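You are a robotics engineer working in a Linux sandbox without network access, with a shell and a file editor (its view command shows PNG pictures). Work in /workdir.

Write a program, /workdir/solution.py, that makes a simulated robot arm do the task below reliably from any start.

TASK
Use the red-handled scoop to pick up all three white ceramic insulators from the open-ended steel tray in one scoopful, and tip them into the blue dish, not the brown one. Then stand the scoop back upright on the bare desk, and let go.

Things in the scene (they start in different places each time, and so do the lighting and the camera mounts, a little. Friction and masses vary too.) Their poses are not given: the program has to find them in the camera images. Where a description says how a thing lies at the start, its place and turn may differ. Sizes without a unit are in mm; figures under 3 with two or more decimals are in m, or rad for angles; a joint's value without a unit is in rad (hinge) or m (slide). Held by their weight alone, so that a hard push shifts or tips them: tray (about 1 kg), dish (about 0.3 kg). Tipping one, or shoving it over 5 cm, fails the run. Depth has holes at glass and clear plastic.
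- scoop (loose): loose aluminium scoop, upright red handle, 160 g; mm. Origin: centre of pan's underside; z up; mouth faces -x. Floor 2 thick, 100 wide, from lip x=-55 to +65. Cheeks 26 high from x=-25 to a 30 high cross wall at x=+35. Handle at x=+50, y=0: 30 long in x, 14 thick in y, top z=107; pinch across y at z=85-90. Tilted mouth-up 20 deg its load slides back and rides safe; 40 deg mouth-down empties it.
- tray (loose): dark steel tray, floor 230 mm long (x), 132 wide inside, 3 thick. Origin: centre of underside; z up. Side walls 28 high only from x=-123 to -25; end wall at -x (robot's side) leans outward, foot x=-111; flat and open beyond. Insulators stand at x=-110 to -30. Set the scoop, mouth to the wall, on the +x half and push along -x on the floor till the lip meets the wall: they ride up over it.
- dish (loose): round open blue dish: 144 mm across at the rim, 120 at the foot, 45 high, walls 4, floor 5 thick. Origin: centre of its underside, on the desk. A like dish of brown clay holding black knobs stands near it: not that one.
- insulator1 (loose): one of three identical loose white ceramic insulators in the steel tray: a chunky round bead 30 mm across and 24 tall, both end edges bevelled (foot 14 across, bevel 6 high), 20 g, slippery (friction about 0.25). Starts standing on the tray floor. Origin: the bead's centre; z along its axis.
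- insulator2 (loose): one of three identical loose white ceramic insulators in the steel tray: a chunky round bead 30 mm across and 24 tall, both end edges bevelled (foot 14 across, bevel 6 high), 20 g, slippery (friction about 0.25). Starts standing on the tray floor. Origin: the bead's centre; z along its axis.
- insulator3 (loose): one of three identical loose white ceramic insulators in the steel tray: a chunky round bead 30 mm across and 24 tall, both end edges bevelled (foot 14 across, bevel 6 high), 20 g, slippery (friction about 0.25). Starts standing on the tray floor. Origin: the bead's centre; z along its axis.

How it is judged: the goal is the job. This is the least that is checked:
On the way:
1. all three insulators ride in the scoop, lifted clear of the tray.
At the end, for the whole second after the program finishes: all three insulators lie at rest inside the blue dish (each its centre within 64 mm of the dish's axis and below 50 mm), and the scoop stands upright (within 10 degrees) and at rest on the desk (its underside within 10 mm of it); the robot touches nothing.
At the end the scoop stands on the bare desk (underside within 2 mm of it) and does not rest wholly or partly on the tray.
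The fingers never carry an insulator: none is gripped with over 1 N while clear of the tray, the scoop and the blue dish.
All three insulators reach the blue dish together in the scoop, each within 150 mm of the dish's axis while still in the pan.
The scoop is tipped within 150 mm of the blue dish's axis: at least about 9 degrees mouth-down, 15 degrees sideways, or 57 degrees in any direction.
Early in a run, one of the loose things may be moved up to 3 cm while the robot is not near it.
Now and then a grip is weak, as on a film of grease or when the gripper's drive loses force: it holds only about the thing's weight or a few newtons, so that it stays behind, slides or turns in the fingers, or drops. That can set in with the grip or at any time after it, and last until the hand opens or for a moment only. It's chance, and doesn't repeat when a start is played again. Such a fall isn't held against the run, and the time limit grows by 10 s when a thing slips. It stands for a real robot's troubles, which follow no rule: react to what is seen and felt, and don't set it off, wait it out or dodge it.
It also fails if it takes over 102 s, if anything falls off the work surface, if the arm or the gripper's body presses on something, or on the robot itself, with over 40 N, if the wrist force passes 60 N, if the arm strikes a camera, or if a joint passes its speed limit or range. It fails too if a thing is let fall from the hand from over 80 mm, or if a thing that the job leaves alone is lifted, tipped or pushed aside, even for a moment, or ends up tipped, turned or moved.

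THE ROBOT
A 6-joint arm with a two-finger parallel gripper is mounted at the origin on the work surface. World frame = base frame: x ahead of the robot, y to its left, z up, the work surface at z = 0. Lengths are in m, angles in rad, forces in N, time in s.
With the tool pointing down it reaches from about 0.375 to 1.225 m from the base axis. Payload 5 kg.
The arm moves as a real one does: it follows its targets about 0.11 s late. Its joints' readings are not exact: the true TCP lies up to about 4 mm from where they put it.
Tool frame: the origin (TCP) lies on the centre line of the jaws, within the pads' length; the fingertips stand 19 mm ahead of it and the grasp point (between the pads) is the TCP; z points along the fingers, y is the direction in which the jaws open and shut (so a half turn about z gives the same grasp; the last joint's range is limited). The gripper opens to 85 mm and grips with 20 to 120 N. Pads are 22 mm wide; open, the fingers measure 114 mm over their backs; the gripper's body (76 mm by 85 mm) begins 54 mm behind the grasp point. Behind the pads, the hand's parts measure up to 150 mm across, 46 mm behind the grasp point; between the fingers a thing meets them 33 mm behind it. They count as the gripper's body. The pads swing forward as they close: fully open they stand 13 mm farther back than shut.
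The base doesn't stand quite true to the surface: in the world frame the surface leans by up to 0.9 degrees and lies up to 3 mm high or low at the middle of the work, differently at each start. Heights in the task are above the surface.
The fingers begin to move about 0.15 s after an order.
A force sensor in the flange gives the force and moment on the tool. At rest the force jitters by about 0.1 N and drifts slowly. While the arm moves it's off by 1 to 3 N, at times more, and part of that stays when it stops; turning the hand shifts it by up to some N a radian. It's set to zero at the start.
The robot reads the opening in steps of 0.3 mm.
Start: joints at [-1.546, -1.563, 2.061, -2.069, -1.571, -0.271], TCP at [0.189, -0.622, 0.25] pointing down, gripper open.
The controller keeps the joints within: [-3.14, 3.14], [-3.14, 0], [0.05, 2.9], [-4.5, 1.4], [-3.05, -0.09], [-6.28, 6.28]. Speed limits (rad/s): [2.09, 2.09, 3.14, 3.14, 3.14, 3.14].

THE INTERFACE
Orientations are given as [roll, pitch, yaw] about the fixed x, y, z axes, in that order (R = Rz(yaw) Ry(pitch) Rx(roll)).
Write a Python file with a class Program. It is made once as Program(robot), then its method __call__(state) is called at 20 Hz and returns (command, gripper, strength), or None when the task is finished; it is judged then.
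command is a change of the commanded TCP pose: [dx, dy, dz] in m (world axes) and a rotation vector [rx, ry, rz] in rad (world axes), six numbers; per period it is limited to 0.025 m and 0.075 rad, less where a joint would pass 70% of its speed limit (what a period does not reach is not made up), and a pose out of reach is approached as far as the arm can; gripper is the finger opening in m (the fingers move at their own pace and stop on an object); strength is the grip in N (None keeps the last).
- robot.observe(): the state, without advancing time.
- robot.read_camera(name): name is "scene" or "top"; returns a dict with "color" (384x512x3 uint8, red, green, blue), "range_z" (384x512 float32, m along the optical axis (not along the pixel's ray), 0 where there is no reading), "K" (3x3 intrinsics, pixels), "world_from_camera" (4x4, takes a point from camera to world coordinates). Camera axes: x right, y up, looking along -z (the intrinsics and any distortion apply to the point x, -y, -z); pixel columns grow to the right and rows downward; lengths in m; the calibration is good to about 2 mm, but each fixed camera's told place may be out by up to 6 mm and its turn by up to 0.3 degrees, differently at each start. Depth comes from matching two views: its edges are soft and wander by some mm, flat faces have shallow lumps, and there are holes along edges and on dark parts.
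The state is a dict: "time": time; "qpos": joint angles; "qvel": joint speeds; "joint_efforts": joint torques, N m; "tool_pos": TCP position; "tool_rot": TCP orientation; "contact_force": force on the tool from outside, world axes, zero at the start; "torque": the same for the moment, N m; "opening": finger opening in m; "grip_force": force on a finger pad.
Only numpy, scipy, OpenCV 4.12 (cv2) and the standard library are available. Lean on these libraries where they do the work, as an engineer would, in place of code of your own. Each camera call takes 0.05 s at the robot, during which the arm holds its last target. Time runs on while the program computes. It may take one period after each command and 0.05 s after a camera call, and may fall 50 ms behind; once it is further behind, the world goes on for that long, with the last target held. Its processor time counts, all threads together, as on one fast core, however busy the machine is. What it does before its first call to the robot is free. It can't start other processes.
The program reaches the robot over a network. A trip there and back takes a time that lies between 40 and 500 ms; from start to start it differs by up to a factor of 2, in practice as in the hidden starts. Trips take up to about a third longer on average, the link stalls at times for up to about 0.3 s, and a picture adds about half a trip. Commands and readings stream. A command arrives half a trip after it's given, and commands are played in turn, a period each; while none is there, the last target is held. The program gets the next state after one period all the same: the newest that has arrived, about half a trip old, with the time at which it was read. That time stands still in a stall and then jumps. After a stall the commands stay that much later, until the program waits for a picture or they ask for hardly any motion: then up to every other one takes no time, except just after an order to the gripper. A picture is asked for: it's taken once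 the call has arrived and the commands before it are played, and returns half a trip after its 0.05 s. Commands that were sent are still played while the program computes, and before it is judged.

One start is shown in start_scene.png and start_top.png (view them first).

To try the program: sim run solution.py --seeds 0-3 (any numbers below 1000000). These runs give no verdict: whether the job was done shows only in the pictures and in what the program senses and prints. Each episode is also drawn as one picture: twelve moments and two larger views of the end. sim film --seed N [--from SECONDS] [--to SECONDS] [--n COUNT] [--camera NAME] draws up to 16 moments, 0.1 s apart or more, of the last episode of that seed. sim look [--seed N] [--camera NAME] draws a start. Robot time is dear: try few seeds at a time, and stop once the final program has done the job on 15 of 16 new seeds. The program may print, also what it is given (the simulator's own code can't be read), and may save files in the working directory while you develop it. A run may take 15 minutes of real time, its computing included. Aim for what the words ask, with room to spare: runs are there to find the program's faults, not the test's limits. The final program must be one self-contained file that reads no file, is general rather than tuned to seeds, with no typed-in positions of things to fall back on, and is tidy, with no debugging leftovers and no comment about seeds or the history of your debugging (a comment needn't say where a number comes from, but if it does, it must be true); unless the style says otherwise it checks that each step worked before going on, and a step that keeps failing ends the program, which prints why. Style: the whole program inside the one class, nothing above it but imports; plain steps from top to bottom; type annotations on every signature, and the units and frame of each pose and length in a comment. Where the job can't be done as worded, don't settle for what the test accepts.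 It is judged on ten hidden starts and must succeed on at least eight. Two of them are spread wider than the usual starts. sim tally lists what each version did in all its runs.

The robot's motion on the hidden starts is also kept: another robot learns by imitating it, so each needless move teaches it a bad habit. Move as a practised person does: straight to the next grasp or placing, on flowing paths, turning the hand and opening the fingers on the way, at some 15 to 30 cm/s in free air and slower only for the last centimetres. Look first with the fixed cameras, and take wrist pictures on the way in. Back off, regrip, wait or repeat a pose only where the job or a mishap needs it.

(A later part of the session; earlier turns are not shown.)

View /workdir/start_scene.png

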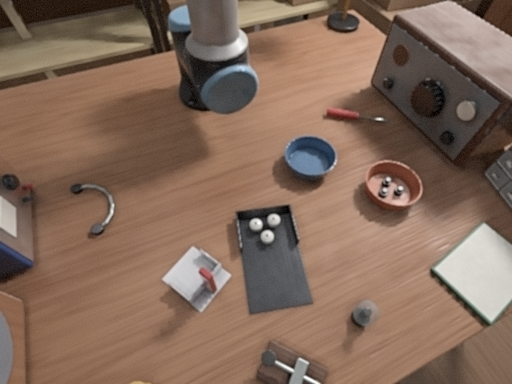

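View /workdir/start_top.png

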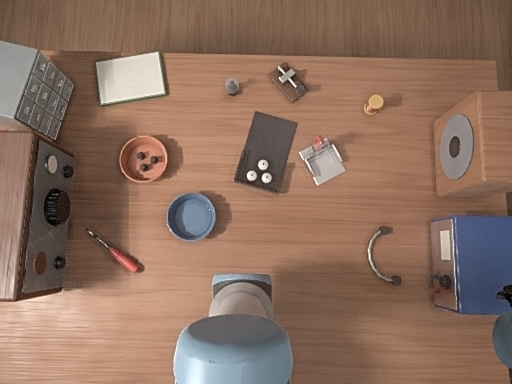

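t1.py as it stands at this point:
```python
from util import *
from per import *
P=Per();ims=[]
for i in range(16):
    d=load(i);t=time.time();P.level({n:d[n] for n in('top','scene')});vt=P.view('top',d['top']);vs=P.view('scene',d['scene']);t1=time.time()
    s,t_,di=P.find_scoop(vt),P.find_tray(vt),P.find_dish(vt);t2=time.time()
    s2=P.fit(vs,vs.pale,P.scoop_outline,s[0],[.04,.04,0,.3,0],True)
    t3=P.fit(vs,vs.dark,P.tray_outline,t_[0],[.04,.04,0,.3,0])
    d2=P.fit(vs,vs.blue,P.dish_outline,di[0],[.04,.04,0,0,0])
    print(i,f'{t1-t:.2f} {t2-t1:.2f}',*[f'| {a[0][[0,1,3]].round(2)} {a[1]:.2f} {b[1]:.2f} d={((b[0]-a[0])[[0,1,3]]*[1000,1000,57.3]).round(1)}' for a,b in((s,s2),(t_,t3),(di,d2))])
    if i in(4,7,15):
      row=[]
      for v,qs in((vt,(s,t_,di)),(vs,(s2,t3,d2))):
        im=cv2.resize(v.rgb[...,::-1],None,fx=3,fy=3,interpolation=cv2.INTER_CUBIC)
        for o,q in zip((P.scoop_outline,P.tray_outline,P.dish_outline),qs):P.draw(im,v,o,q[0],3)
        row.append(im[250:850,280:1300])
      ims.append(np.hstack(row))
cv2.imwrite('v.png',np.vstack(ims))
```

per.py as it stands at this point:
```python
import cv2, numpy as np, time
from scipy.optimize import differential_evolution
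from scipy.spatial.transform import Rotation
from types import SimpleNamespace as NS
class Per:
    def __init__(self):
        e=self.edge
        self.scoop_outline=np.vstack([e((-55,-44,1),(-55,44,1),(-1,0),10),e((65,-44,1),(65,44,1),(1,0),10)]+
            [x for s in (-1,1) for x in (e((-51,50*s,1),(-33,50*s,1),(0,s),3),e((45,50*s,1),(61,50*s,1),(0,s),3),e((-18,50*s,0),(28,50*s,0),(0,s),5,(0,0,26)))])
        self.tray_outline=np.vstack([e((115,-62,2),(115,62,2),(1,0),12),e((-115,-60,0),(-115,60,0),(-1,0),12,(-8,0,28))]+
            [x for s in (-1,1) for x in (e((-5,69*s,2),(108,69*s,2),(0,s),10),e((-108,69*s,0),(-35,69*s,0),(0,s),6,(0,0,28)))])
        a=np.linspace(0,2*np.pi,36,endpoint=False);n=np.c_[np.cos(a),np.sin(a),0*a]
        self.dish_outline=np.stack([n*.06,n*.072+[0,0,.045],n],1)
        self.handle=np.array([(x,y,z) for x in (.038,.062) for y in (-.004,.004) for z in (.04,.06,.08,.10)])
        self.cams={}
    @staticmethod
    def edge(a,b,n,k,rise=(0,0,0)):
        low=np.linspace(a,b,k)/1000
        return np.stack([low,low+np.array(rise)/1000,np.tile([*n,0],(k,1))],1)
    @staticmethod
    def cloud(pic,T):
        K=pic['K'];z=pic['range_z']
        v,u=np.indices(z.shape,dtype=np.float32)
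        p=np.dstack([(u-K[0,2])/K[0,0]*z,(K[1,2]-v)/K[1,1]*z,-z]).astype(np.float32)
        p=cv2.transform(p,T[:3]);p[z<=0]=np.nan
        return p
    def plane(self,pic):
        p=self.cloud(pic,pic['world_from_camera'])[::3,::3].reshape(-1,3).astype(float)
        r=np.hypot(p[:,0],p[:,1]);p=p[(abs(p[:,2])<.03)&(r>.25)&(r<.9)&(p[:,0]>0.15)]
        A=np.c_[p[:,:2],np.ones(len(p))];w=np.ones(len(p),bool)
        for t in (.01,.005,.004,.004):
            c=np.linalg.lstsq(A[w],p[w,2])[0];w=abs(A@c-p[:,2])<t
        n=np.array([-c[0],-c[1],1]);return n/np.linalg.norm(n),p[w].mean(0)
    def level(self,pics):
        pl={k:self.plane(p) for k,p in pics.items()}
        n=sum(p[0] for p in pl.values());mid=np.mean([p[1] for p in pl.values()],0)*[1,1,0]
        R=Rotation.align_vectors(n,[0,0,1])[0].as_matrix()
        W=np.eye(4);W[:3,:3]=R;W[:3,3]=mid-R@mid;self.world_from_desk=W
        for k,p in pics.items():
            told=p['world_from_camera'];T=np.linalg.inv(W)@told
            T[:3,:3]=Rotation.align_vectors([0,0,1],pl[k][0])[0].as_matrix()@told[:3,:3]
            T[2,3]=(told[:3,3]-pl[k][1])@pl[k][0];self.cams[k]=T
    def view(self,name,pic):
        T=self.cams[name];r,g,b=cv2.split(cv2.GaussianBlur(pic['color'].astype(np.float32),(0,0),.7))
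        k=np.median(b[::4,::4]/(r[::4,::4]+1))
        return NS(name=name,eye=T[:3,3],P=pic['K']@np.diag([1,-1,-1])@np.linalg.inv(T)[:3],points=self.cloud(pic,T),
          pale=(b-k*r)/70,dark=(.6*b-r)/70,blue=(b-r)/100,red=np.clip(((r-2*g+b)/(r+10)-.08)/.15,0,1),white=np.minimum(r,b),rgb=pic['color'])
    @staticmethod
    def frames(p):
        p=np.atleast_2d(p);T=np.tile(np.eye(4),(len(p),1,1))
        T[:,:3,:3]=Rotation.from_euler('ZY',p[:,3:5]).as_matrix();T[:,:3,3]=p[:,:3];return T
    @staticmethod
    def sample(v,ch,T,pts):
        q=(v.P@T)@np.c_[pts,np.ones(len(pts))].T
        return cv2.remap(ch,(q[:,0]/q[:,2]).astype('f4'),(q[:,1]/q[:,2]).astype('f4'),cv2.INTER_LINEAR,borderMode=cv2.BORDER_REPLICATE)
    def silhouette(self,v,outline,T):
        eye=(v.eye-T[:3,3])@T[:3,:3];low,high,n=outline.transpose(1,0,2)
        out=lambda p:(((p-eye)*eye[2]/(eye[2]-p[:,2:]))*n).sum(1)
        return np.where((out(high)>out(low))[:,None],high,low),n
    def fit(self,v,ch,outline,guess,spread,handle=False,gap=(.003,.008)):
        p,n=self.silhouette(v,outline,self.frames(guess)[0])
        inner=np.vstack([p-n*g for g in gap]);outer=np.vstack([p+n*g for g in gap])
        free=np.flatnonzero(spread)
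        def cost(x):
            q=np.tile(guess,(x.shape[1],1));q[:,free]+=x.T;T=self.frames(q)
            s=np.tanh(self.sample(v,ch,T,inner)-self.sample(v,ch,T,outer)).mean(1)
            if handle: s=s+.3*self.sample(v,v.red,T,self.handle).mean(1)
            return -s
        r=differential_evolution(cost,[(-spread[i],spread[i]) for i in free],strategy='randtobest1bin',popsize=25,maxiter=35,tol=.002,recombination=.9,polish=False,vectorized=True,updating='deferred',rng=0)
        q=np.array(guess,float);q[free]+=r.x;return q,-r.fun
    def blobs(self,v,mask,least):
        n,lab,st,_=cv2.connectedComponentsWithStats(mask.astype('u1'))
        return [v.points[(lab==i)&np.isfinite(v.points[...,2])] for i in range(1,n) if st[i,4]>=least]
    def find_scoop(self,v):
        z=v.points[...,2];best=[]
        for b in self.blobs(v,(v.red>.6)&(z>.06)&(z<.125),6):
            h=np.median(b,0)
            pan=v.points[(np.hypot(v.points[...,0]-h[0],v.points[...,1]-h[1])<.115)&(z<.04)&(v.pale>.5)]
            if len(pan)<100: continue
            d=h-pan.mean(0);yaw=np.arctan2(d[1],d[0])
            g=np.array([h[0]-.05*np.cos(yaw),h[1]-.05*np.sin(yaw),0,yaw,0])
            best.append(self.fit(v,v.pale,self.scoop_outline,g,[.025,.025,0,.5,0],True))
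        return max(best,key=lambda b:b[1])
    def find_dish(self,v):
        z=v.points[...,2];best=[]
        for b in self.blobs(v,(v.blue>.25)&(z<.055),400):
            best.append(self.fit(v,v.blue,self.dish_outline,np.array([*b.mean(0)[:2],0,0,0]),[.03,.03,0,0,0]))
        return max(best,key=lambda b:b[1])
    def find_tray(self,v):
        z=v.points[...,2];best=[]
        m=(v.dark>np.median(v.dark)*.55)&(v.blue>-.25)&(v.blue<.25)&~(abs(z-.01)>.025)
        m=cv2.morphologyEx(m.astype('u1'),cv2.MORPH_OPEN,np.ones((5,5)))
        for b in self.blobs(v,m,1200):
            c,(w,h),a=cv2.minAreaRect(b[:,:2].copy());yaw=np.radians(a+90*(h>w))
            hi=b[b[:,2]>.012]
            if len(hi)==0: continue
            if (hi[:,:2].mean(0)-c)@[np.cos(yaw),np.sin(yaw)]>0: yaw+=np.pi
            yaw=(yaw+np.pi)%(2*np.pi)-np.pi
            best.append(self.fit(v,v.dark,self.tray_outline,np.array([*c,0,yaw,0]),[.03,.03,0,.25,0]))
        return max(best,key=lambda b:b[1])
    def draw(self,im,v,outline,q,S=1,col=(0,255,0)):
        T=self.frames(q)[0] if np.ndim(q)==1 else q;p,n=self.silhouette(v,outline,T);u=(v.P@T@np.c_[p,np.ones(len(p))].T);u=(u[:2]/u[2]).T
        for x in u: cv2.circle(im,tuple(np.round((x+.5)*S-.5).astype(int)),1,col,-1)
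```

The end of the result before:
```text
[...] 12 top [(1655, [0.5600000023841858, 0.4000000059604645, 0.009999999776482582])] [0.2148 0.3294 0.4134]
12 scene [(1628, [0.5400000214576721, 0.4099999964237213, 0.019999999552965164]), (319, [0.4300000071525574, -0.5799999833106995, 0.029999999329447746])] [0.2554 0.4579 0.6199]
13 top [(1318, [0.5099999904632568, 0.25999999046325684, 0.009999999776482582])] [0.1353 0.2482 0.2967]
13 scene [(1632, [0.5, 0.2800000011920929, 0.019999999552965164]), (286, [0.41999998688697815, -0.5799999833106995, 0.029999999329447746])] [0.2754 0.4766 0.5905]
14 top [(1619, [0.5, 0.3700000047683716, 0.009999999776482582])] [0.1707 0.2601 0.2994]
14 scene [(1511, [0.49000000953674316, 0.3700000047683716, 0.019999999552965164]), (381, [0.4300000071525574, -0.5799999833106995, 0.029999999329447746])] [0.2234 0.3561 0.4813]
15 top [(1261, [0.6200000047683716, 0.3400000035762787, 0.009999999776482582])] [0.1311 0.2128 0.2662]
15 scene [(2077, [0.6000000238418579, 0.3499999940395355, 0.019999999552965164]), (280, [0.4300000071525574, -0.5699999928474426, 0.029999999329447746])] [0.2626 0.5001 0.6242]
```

```bash
cd /workdir; python3 - <<'E'
s=open('per.py').read()
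s=s.replace("for b in self.blobs(v,(v.blue>.25)&(z<.055),400):","bl=np.where(z<.055,v.blue,0)\n        for b in self.blobs(v,bl>.5*cv2.blur(bl,(21,21)).max(),400):")
s=s.replace("(v.blue>-.25)&(v.blue<.25)","(v.blue>-.22)&(v.blue<.1)")
open('per.py','w').write(s)
E
OMP_NUM_THREADS=1 python3 t1.py
```

View /workdir/v.png

```text
0 0.04 0.07 | [ 0.48 -0.42 -0.55] 0.81 0.74 d=[ 1.  -4.2 -0.6] | [0.52 0.14 0.18] 0.59 0.44 d=[ 1.3 -5.6 -0.1] | [0.34 0.36 0.  ] 0.40 0.27 d=[-1.6 -4.9  0. ]
1 0.03 0.06 | [ 0.6  -0.31 -0.04] 0.77 0.96 d=[-5.7  1.4 -0.2] | [ 0.67  0.11 -0.19] 0.61 0.58 d=[-5.6 -2.8  0.3] | [0.56 0.3  0.  ] 0.46 0.39 d=[-5.9 -2.6  0. ]
2 0.05 0.07 | [ 0.52 -0.39  0.26] 0.73 0.80 d=[-2.9 -0.5  0.5] | [ 0.51 -0.02 -0.32] 0.57 0.57 d=[-1.8  2.4 -0.2] | [0.36 0.29 0.  ] 0.40 0.30 d=[-5.2  5.9  0. ]
3 0.04 0.06 | [ 0.44 -0.21 -0.25] 0.79 0.76 d=[-0.2 -0.1  0.4] | [ 0.66 -0.04 -0.17] 0.57 0.55 d=[2.1 1.2 0.4] | [0.57 0.39 0.  ] 0.37 0.28 d=[-0.5  2.9  0. ]
4 0.06 0.10 | [ 0.41 -0.19  0.63] 0.65 0.69 d=[-0.2 -1.9 -0.4] | [0.63 0.04 0.11] 0.42 0.54 d=[ 1.3 -4.1  0.5] | [0.37 0.34 0.  ] 0.47 0.40 d=[ 3.7 -3.   0. ]
5 0.04 0.06 | [ 0.45 -0.24 -0.28] 0.64 0.71 d=[ 0.7 -5.9  0.9] | [ 0.58 -0.1  -0.24] 0.55 0.54 d=[ 3.  -4.8 -0.3] | [0.51 0.37 0.  ] 0.40 0.25 d=[0.6 0.2 0. ]
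6 0.02 0.07 | [ 0.52 -0.19 -0.  ] 0.70 0.88 d=[1.3 1.6 0.5] | [ 0.62 -0.05 -0.19] 0.50 0.59 d=[1.6 2.8 0.6] | [0.38 0.31 0.  ] 0.47 0.37 d=[-3.   3.5  0. ]
7 0.03 0.10 | [ 0.54 -0.25 -0.04] 0.80 0.83 d=[ 2.6  1.1 -0.4] | [0.55 0.13 0.32] 0.52 0.38 d=[ 7.1  1.9 -1.4] | [0.39 0.37 0.  ] 0.38 0.23 d=[6.7 3.  0. ]
8 0.03 0.08 | [ 0.53 -0.37  0.18] 0.80 0.89 d=[1.6 2.4 0.7] | [ 0.54 -0.03 -0.1 ] 0.59 0.52 d=[3.1 4.8 0.1] | [0.64 0.31 0.  ] 0.40 0.27 d=[1.6 8.1 0. ]
9 0.03 0.10 | [ 0.43 -0.41  0.18] 0.68 0.86 d=[-9.4 -5.5  0.4] | [ 0.61 -0.    0.05] 0.53 0.63 d=[-9.9 -5.2  0.7] | [0.58 0.35 0.  ] 0.40 0.36 d=[-12.   -3.1   0. ]
10 0.03 0.08 | [ 0.61 -0.32 -0.24] 0.78 0.89 d=[-1.8  1.4 -0.3] | [ 0.6  -0.14 -0.02] 0.55 0.51 d=[-0.1  2.9 -0.3] | [0.58 0.37 0.  ] 0.36 0.26 d=[-0.4  7.9  0. ]
11 0.03 0.08 | [ 0.55 -0.29 -0.39] 0.75 0.92 d=[ 4.5 -3.8  0.5] | [ 0.58 -0.06 -0.55] 0.62 0.61 d=[ 5.7 -4.7  0.1] | [0.41 0.16 0.  ] 0.53 0.40 d=[ 4.2 -4.6  0. ]
12 0.03 0.09 | [ 0.38 -0.18 -0.18] 0.75 0.82 d=[ 1.1 -1.6  0.2] | [ 0.65 -0.08 -0.39] 0.47 0.61 d=[ 1.9 -0.5 -0. ] | [0.55 0.39 0.  ] 0.48 0.40 d=[ 2. -0.  0.]
13 0.03 0.09 | [ 0.62 -0.27 -0.38] 0.67 0.86 d=[-6.1 -3.7  0.4] | [0.55 0.07 0.2 ] 0.40 0.59 d=[-4.7 -1.5  0. ] | [0.51 0.26 0.  ] 0.39 0.42 d=[-3.2  1.2  0. ]
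14 0.03 0.08 | [ 0.57 -0.2   0.71] 0.63 0.77 d=[-5.5 -4.  -0.5] | [0.7  0.1  0.23] 0.43 0.45 d=[-4.9 -8.5  0.3] | [0.5  0.36 0.  ] 0.41 0.31 d=[-2.1 -7.4  0. ]
Traceback (most recent call last):
  File "/workdir/t1.py", line 6, in <module>
    s,t_,di=P.find_scoop(vt),P.find_tray(vt),P.find_dish(vt);t2=time.time()
                             ~~~~~~~~~~~^^^^
  File "/workdir/per.py", line 101, in find_tray
    return max(best,key=lambda b:b[1])
ValueError: max() iterable argument is empty
```

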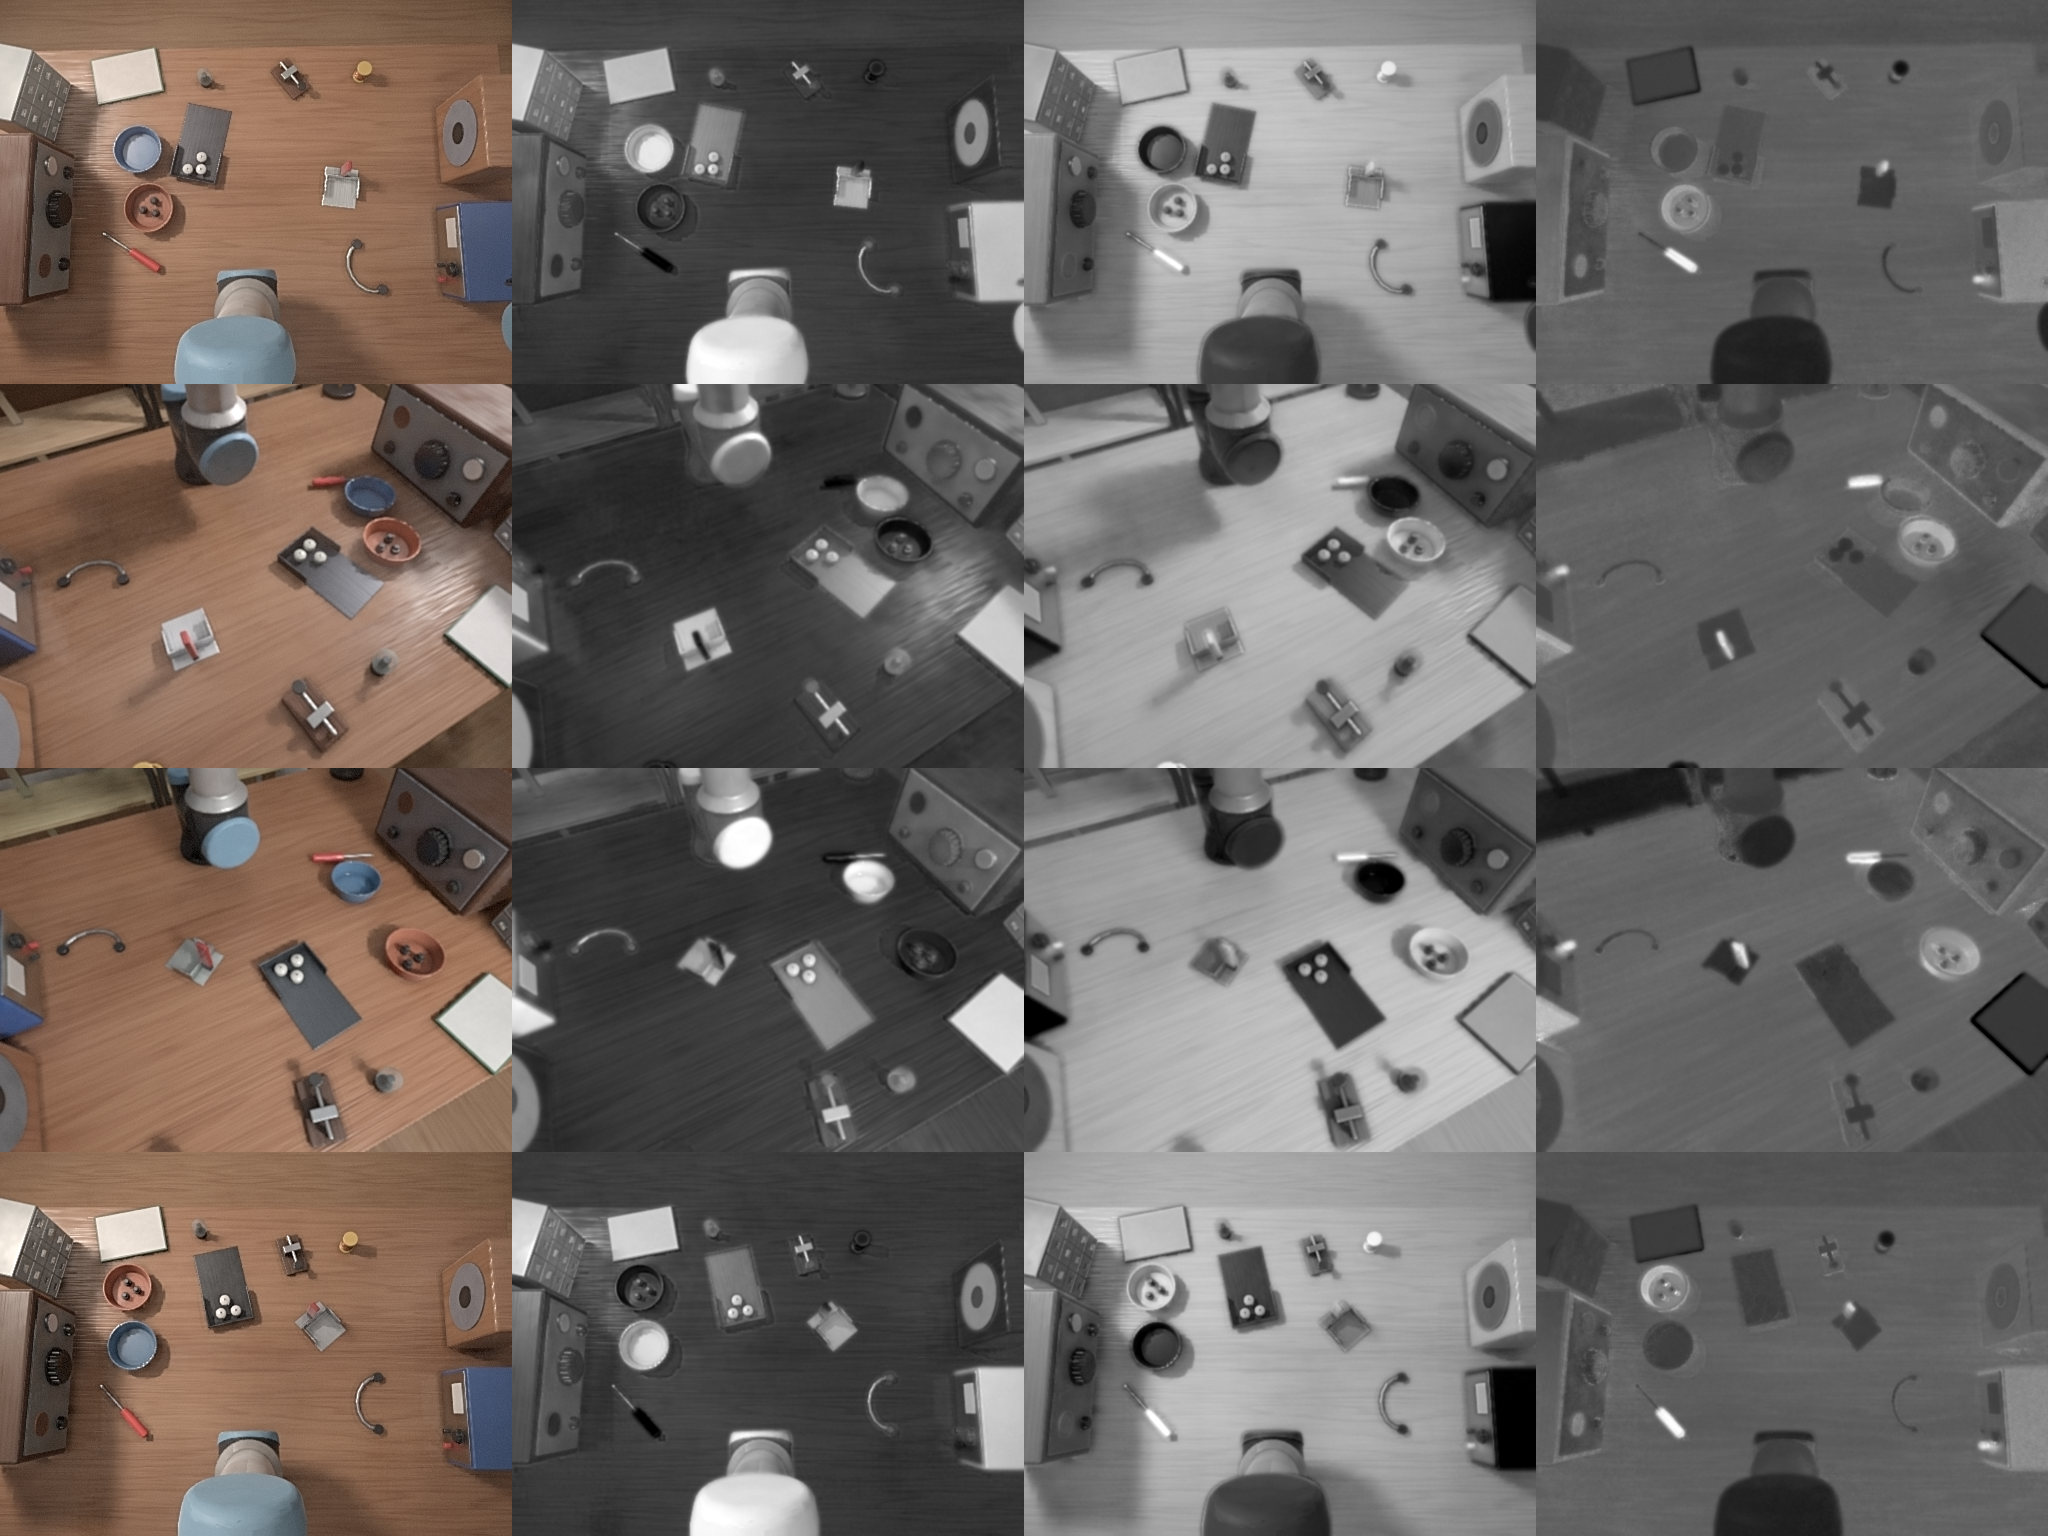

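```bash
cd /workdir; python3 - <<'E'
s=open('per.py').read()
a=s.index("    def find_tray");b=s.index("    def draw")
s=s[:a]+'''    def ortho(self,v,ch,T,xs,ys,z):
        H=(v.P@T)@np.array([[0,xs[1]-xs[0],xs[0]],[ys[1]-ys[0],0,ys[0]],[0,0,z],[0,0,1]])
        return cv2.warpPerspective(ch,H,(len(ys),len(xs)),flags=cv2.INTER_LINEAR|cv2.WARP_INVERSE_MAP,borderValue=0)
    def find_beads(self,v,n=3):
        xs,ys=np.arange(.15,1.0,.0025),np.arange(-.7,.7,.0025)
        w=self.ortho(v,v.white,np.eye(4),xs,ys,.017);z=self.ortho(v,np.nan_to_num(v.points[...,2]),np.eye(4),xs,ys,.017)
        r=np.hypot(*np.mgrid[-9:10,-9:10])*.0025
        core=cv2.erode(cv2.blur(w,(3,3)),(r<.008).astype('u1'));ring=((r>.017)&(r<.022)).astype('f4')
        s=np.where((z>.012)&(z<.036),core-cv2.filter2D(w,-1,ring/ring.sum()),0);s=cv2.GaussianBlur(s,(0,0),1);out=[]
        for _ in range(n):
            i,j=np.unravel_index(s.argmax(),s.shape);out.append((xs[i],ys[j],s[i,j]));cv2.circle(s,(int(j),int(i)),9,0,-1)
        return np.array(out)
    def find_tray(self,v):
        b=self.find_beads(v)[:,:2].mean(0);yaw=np.linspace(-np.pi,np.pi,72,endpoint=False)
        q=np.c_[b[0]+.07*np.cos(yaw),b[1]+.07*np.sin(yaw),0*yaw,yaw,0*yaw]
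        floor=np.array([(x,y,.003) for x in np.linspace(0,.1,6) for y in np.linspace(-.06,.06,7)])
        T=self.frames(q);s=self.sample(v,v.dark,T,floor).mean(1)+self.sample(v,np.minimum(v.blue,0),T,floor).mean(1)
        return self.fit(v,v.dark,self.tray_outline,q[s.argmax()],[.035,.035,0,.35,0])
'''+s[b:]
open('per.py','w').write(s)
s=open('t1.py').read()
s=s.replace("    if i in(4","    print('     ',P.find_beads(vt,5)[:,2].round(),P.find_beads(vs,5)[:,2].round(),((np.c_[P.find_beads(vt)[:,:2],np.zeros(3),np.ones(3)]@np.linalg.inv(P.frames(t_[0])[0]).T)[:,:2]*1000).round().tolist())\n    if i in(4")
open('t1.py','w').write(s)
E
OMP_NUM_THREADS=1 python3 t1.py && echo OK
```

```text
0 0.06 0.12 | [ 0.48 -0.42 -0.55] 0.81 0.74 d=[ 1.  -4.2 -0.6] | [0.52 0.14 0.18] 0.59 0.44 d=[ 1.5 -5.4 -0.2] | [0.34 0.36 0.  ] 0.40 0.27 d=[-1.6 -4.9  0. ]
      [93. 88. 85. 25. 24.] [80. 77. 66. 44. 42.] [[-87.0, -16.0], [-85.0, 22.0], [-45.0, 5.0]]
1 0.03 0.07 | [ 0.6  -0.31 -0.04] 0.77 0.96 d=[-5.7  1.4 -0.2] | [ 0.67  0.11 -0.19] 0.61 0.58 d=[-5.6 -3.   0.4] | [0.56 0.3  0.  ] 0.46 0.39 d=[-5.9 -2.6  0. ]
      [95. 93. 88. 42. 26.] [99. 92. 90. 36. 35.] [[-91.0, -18.0], [-89.0, 25.0], [-45.0, 6.0]]
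2 0.03 0.07 | [ 0.52 -0.39  0.26] 0.73 0.80 d=[-2.9 -0.5  0.5] | [ 0.51 -0.02 -0.32] 0.57 0.57 d=[-1.5  2.2 -0.3] | [0.36 0.29 0.  ] 0.40 0.30 d=[-5.2  5.9  0. ]
      [94. 87. 84. 33. 24.] [92. 92. 83. 50. 45.] [[-90.0, 24.0], [-50.0, 6.0], [-86.0, -22.0]]
3 0.03 0.07 | [ 0.44 -0.21 -0.25] 0.79 0.76 d=[-0.2 -0.1  0.4] | [ 0.66 -0.04 -0.17] 0.57 0.55 d=[2.2 1.1 0.4] | [0.57 0.39 0.  ] 0.37 0.28 d=[-0.5  2.9  0. ]
      [88. 84. 80. 43. 37.] [85. 83. 76. 45. 36.] [[-90.0, 26.0], [-84.0, -19.0], [-44.0, 14.0]]
4 0.03 0.08 | [ 0.41 -0.19  0.63] 0.65 0.69 d=[-0.2 -1.9 -0.4] | [0.63 0.04 0.11] 0.42 0.54 d=[ 1.3 -4.2  0.6] | [0.37 0.34 0.  ] 0.47 0.40 d=[ 3.7 -3.   0. ]
      [75. 67. 64. 35. 26.] [88. 81. 78. 49. 45.] [[-91.0, -26.0], [-93.0, 24.0], [-53.0, -3.0]]
5 0.03 0.06 | [ 0.45 -0.24 -0.28] 0.64 0.71 d=[ 0.7 -5.9  0.9] | [ 0.58 -0.1  -0.24] 0.55 0.54 d=[ 2.7 -4.5 -0.1] | [0.51 0.37 0.  ] 0.40 0.25 d=[0.6 0.2 0. ]
      [83. 83. 76. 39. 20.] [84. 79. 70. 40. 40.] [[-88.0, -23.0], [-95.0, 27.0], [-54.0, -7.0]]
6 0.02 0.08 | [ 0.52 -0.19 -0.  ] 0.70 0.88 d=[1.3 1.6 0.5] | [ 0.62 -0.05 -0.19] 0.50 0.59 d=[1.6 2.5 0.8] | [0.38 0.31 0.  ] 0.47 0.37 d=[-3.   3.5  0. ]
      [102. 100.  87.  48.  27.] [95. 93. 85. 59. 54.] [[-92.0, -16.0], [-87.0, 28.0], [-49.0, 2.0]]
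7 0.03 0.09 | [ 0.54 -0.25 -0.04] 0.80 0.83 d=[ 2.6  1.1 -0.4] | [0.55 0.13 0.31] 0.52 0.38 d=[ 7.1  1.7 -1. ] | [0.39 0.37 0.  ] 0.38 0.23 d=[6.7 3.  0. ]
      [104. 100.  86.  30.  27.] [90. 86. 73. 59. 45.] [[-85.0, -21.0], [-92.0, 24.0], [-44.0, 11.0]]
8 0.03 0.09 | [ 0.53 -0.37  0.18] 0.80 0.89 d=[1.6 2.4 0.7] | [ 0.54 -0.03 -0.1 ] 0.59 0.52 d=[3.1 4.5 0.1] | [0.64 0.31 0.  ] 0.40 0.27 d=[1.6 8.1 0. ]
      [102.  99.  92.  40.  24.] [89. 86. 86. 45. 35.] [[-93.0, -20.0], [-92.0, 20.0], [-50.0, 4.0]]
9 0.03 0.11 | [ 0.43 -0.41  0.18] 0.68 0.86 d=[-9.4 -5.5  0.4] | [ 0.61 -0.    0.05] 0.53 0.63 d=[-9.7 -5.5  0.6] | [0.58 0.35 0.  ] 0.40 0.36 d=[-12.   -3.1   0. ]
      [100.  95.  88.  33.  28.] [106. 105.  99.  52.  51.] [[-92.0, -22.0], [-92.0, 26.0], [-51.0, 9.0]]
10 0.03 0.07 | [ 0.61 -0.32 -0.24] 0.78 0.89 d=[-1.8  1.4 -0.3] | [ 0.6  -0.14 -0.02] 0.55 0.51 d=[-0.2  3.2 -0.3] | [0.58 0.37 0.  ] 0.36 0.26 d=[-0.4  7.9  0. ]
      [87. 84. 82. 39. 23.] [86. 79. 73. 37. 34.] [[-89.0, -15.0], [-89.0, 27.0], [-52.0, 10.0]]
11 0.03 0.06 | [ 0.55 -0.29 -0.39] 0.75 0.92 d=[ 4.5 -3.8  0.5] | [ 0.58 -0.06 -0.55] 0.62 0.61 d=[ 5.7 -4.9  0.1] | [0.41 0.16 0.  ] 0.53 0.40 d=[ 4.2 -4.6  0. ]
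      [99. 98. 97. 32. 30.] [101.  95.  92.  46.  45.] [[-87.0, 23.0], [-48.0, 2.0], [-86.0, -17.0]]
12 0.02 0.07 | [ 0.38 -0.18 -0.18] 0.75 0.82 d=[ 1.1 -1.6  0.2] | [ 0.65 -0.08 -0.39] 0.47 0.61 d=[ 2.  -0.6 -0. ] | [0.55 0.39 0.  ] 0.48 0.40 d=[ 2. -0.  0.]
      [96. 95. 89. 34. 27.] [96. 95. 88. 53. 52.] [[-91.0, 24.0], [-86.0, -17.0], [-47.0, 15.0]]
13 0.02 0.07 | [ 0.62 -0.27 -0.38] 0.67 0.86 d=[-6.1 -3.7  0.4] | [0.55 0.07 0.2 ] 0.40 0.59 d=[-4.6 -1.4  0.2] | [0.51 0.26 0.  ] 0.39 0.42 d=[-3.2  1.2  0. ]
      [78. 68. 67. 32. 30.] [94. 94. 87. 59. 51.] [[-90.0, -18.0], [-89.0, 25.0], [-50.0, -8.0]]
14 0.02 0.07 | [ 0.57 -0.2   0.71] 0.63 0.77 d=[-5.5 -4.  -0.5] | [0.7  0.1  0.23] 0.43 0.45 d=[-4.7 -8.4  0.2] | [0.5  0.36 0.  ] 0.41 0.31 d=[-2.1 -7.4  0. ]
      [97. 93. 91. 34. 33.] [92. 90. 85. 53. 52.] [[-90.0, -18.0], [-51.0, 6.0], [-88.0, 25.0]]
15 0.05 0.11 | [ 0.49 -0.27 -0.13] 0.76 0.92 d=[-7.3 -1.8  0.3] | [ 0.64  0.14 -0.21] 0.38 0.52 d=[-4.4  1.   0.1] | [0.62 0.33 0.  ] 0.41 0.43 d=[-6.3  2.4  0. ]
      [88. 80. 71. 34. 25.] [99. 96. 84. 61. 48.] [[-84.0, -14.0], [-93.0, 27.0], [-47.0, -6.0]]
OK
```

View /workdir/v.png

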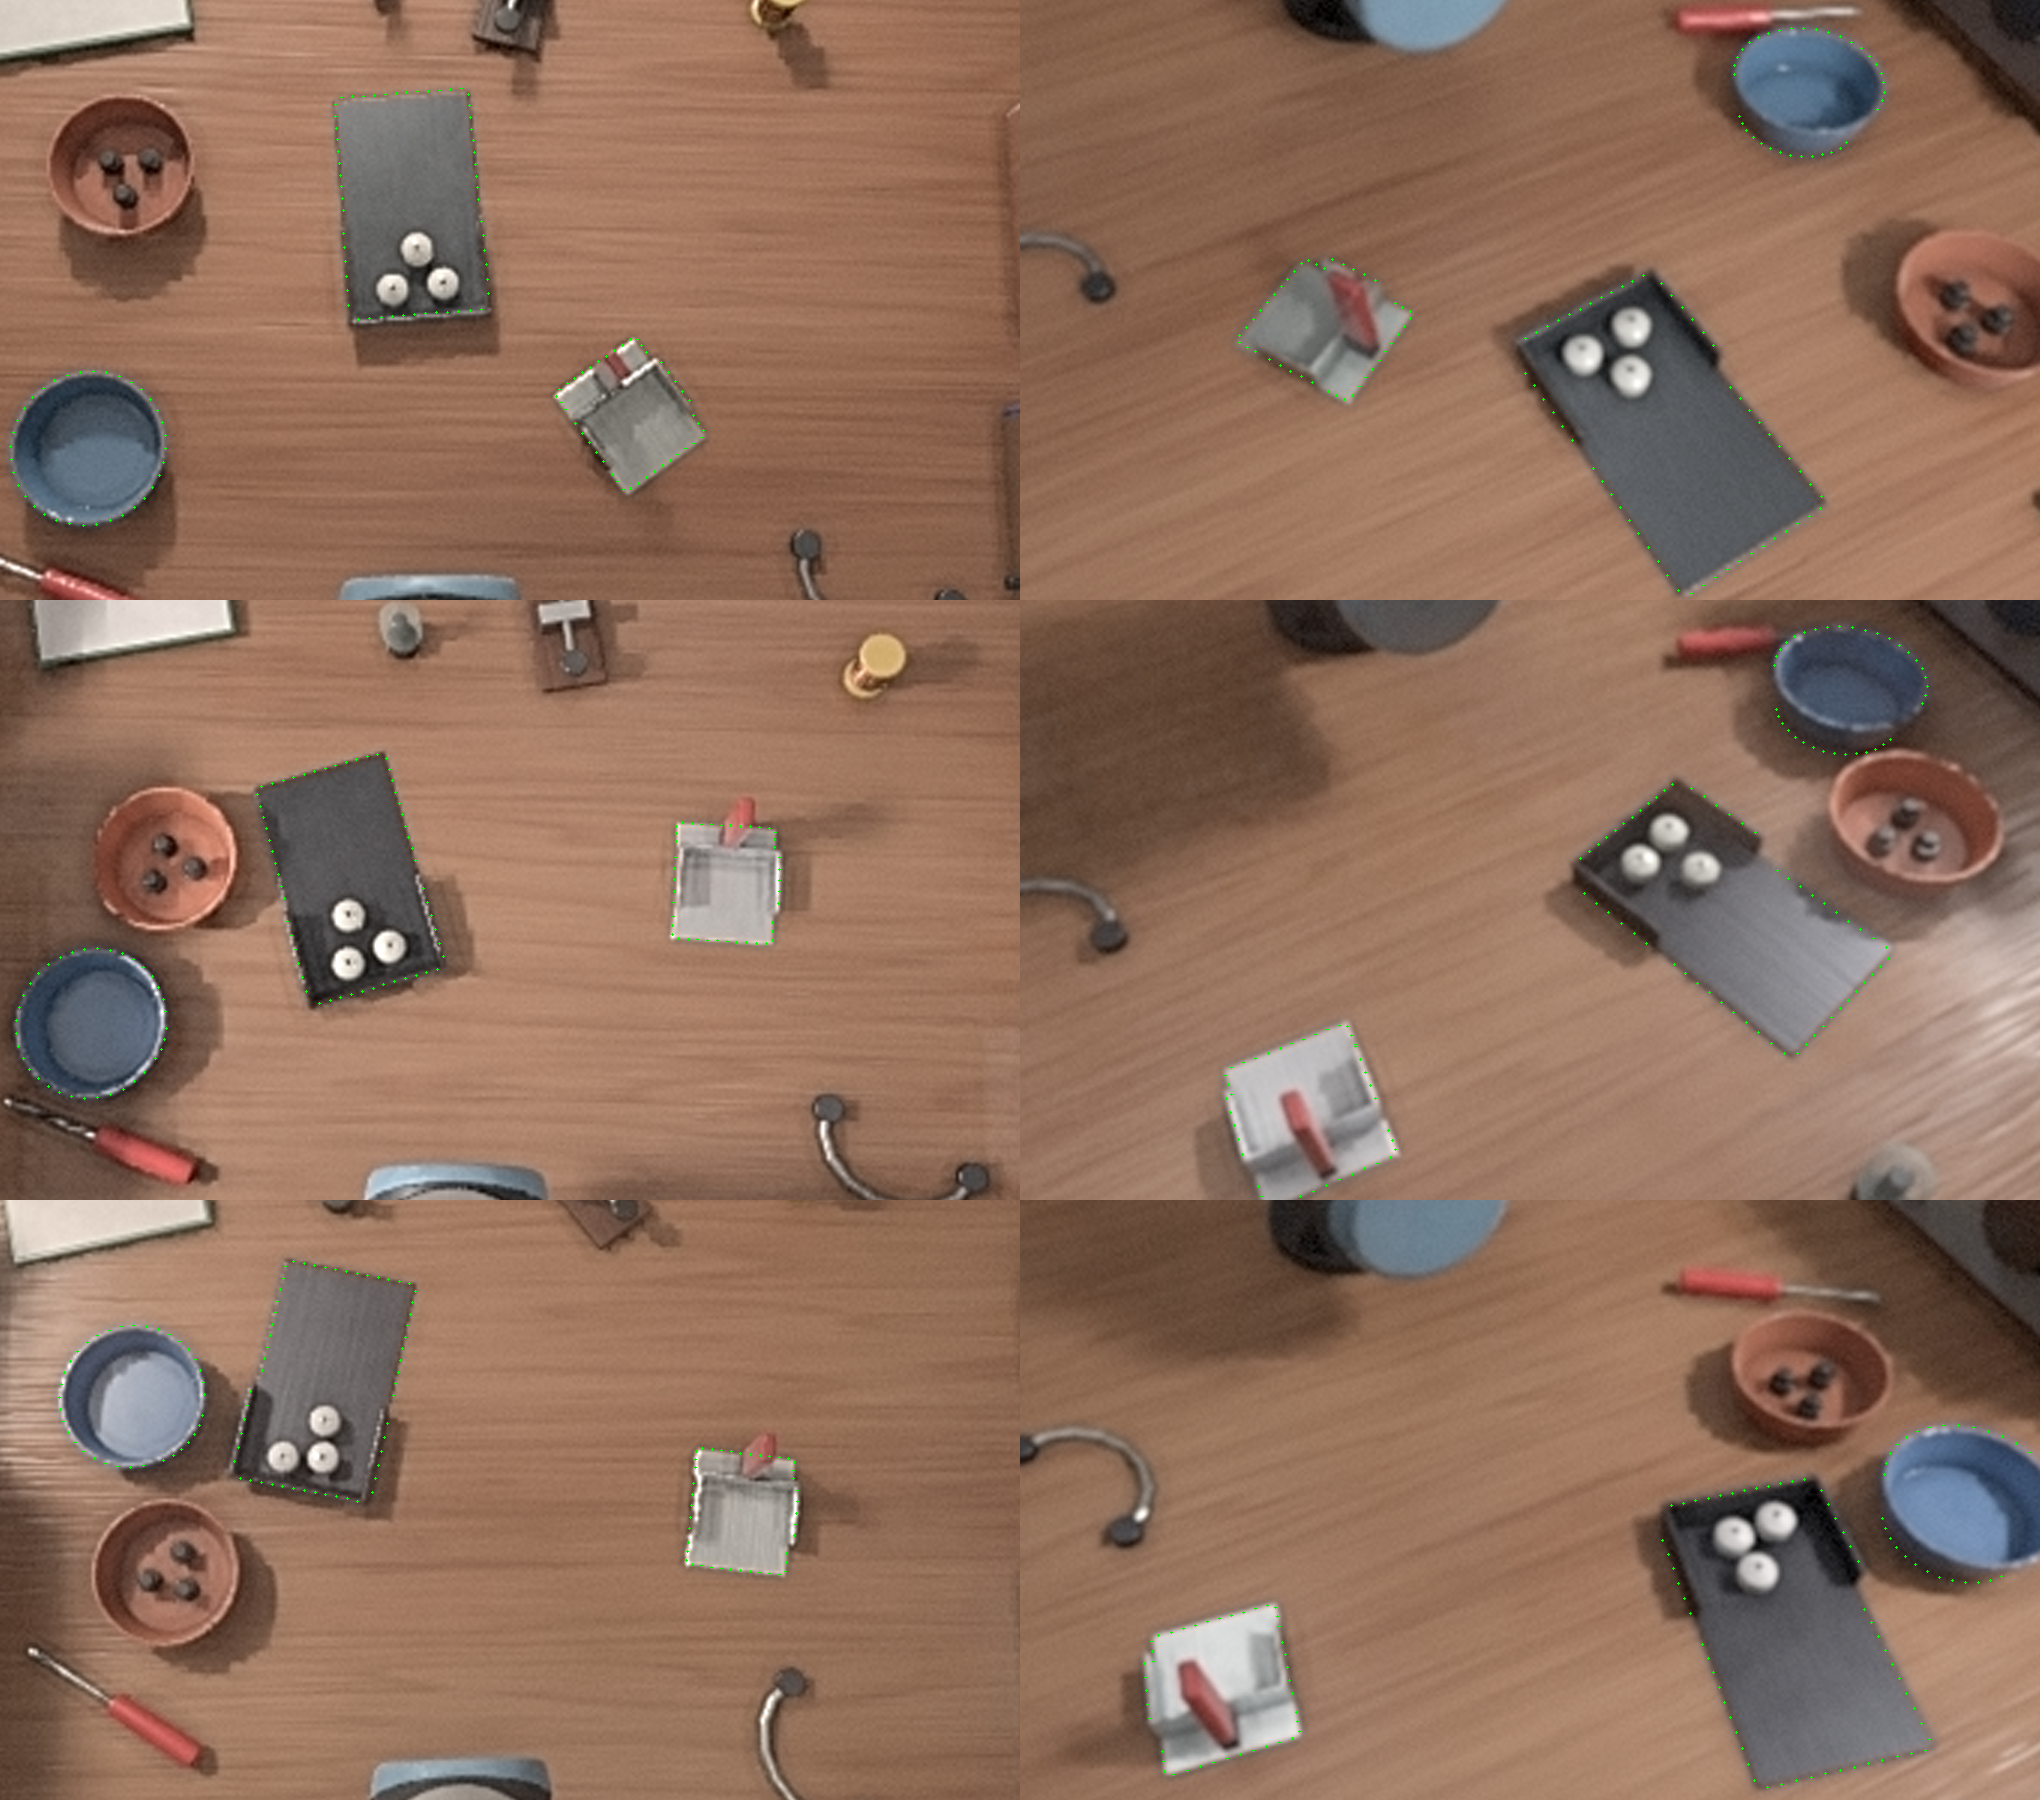

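```bash
cd /workdir; mkdir -p logs; cat > ex_body.py <<'E'
import pickle, os
from scipy.interpolate import BSpline
class Program(Per):
    def __init__(self,robot):
        Per.__init__(self);self.robot=robot;self.steps=self.run();self.open=.085;self.log=[];self.pics=[];self.tag=''
    def __call__(self,s):
        self.s=s;c=next(self.steps,None)
        self.log.append((self.tag,s,self.pose.copy(),self.cmd.copy()))
        if c is None:
            pickle.dump((self.log,self.pics,self.cams,self.world_from_desk,self.things),open(f'logs/e{len(os.listdir("logs")):02d}.pkl','wb'));return None
        return c,self.open,80.
    def snap(self,tag):
        p={n:self.robot.read_camera(n) for n in('scene','top')};self.pics.append((tag,p,self.pose.copy()));return p
    def step(self,q):
        T=self.world_from_desk@self.frames(q)[0]@self.grip
        d=np.r_[T[:3,3]-self.cmd[:3,3],Rotation.from_matrix(T[:3,:3]@self.cmd[:3,:3].T).as_rotvec()];self.cmd=T;self.pose=np.array(q,float);return d
    def wait(self,n):
        for _ in range(n): yield np.zeros(6)
    def move(self,*w,speed=.28,acc=.7):
        c=np.array([self.pose,*w]);k=min(2,len(w));t=np.r_[[0]*k,np.linspace(0,1,len(c)-k+1),[1]*k]
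        u=np.linspace(0,1,200);q=BSpline(t,c,k)(u);tcp=(self.frames(q)@self.grip)[:,:3,3]
        ds=np.maximum(np.linalg.norm(np.diff(tcp,axis=0),axis=1),.25*np.linalg.norm(np.diff(q[:,3:],axis=0),axis=1))+1e-9
        s=np.r_[0,np.cumsum(ds)];v=np.minimum(speed,np.sqrt(2*acc*np.minimum(s,s[-1]-s)))
        tt=np.r_[0,np.cumsum(2*ds/(v[1:]+v[:-1]))];n=int(np.ceil(tt[-1]/.05))
        for x in np.linspace(0,tt[-1],n+1)[1:]: yield self.step([np.interp(x,tt,q[:,i]) for i in range(5)])
    def at(self,b,x,y,z,pitch=0):
        c,s=np.cos(b[3]),np.sin(b[3]);x=x+.055*np.cos(pitch)
        return np.array([b[0]+c*x-s*y,b[1]+s*x+c*y,z-.055*np.sin(pitch),b[3],pitch])
    def run(self):
        self.pose=np.zeros(5);self.cmd=np.eye(4);self.cmd[:3,:3]=Rotation.from_euler('xyz',self.s['tool_rot']).as_matrix();self.cmd[:3,3]=self.s['tool_pos']
        p=self.snap('start');self.level(p);vt,vs=self.view('top',p['top']),self.view('scene',p['scene'])
        sc,tr,di=self.find_scoop(vt)[0],self.find_tray(vt)[0],self.find_dish(vt)[0]
        sc=(sc+self.fit(vs,vs.pale,self.scoop_outline,sc,[.02,.02,0,.1,0],True)[0])/2
        tr=(tr+self.fit(vs,vs.dark,self.tray_outline,tr,[.02,.02,0,.1,0])[0])/2
        self.things=(sc,tr,di)
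        self.grip=np.diag([1.,-1,-1,1]);self.grip[:3,3]=[.05,0,.087]
        T=np.linalg.inv(self.world_from_desk)@self.cmd@np.linalg.inv(self.grip)
        self.pose=np.r_[T[:3,3],Rotation.from_matrix(T[:3,:3]).as_euler('ZYX')[:2]]
        up=np.array([0,0,1.,0,0]);self.tag='reach';self.open=.06
        yield from self.move(sc+up*.16,sc+up*.055);self.snap('hover')
        self.tag='down';yield from self.move(sc)
        self.tag='close';self.open=0;yield from self.wait(20);self.snap('closed')
        st=self.at(tr,-.005,0,.012,-.03);self.tag='totray'
        yield from self.move(sc+up*.07,st+up*.06,st);yield from self.wait(4);self.snap('tray')
        self.tag='touch';f0=self.s['contact_force'][2]
        while self.pose[2]>-.002 and self.s['contact_force'][2]-f0<3: yield self.step(self.pose-up*.0004)
        yield from self.wait(10)
        z=self.pose[2]+.055*np.sin(-.03)+.002;self.tag='relax'
        yield from self.move(self.at(tr,-.005,0,z,-.03));yield from self.wait(8)
        self.tag='push';yield from self.move(self.at(tr,-.113,0,z,-.03),speed=.06);yield from self.wait(8);self.snap('pushed')
        self.tag='tilt';a=self.at(tr,-.113,0,z+.05,.35);yield from self.move(a,speed=.12);yield from self.wait(8);self.snap('tilted')
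        di[3]=tr[3];b=self.at(di,.025,0,.11,.35);self.tag='carry'
        yield from self.move(a+up*.07,b);self.snap('dish')
        self.tag='tip';yield from self.move(self.at(di,.022,0,.06,0),self.at(di,.02,0,.05,-.7),speed=.2);yield from self.wait(6);self.snap('tipped')
        self.tag='back';yield from self.move(self.at(di,.03,0,.1,-.3),sc+up*.09,sc+up*.01)
        self.tag='set';f0=self.s['contact_force'][2]
        while self.pose[2]>-.004 and self.s['contact_force'][2]-f0<3: yield self.step(self.pose-up*.0006)
        self.open=.06;self.tag='open';yield from self.wait(12);yield from self.move(sc+up*.08);self.snap('end')
E
cat per.py ex_body.py > ex.py; sim run ex.py --seeds 1; ls pics logs
```

```text
seed 1: stopped at 24.78 s: the force at the wrist passed 60 N (24.78 s, 0.11 s of it while the program computed)
  peaks (forces smoothed over 0.04 s; joint_speed as a share of its limit): {'wrist_N': 60.35, 'joint_speed': 0.49}
seed 1 drawn, picture: /workdir/pics/film_17_1.png
1 run
logs:

pics:
film_17_1.png
```

View /workdir/pics/film_17_1.png

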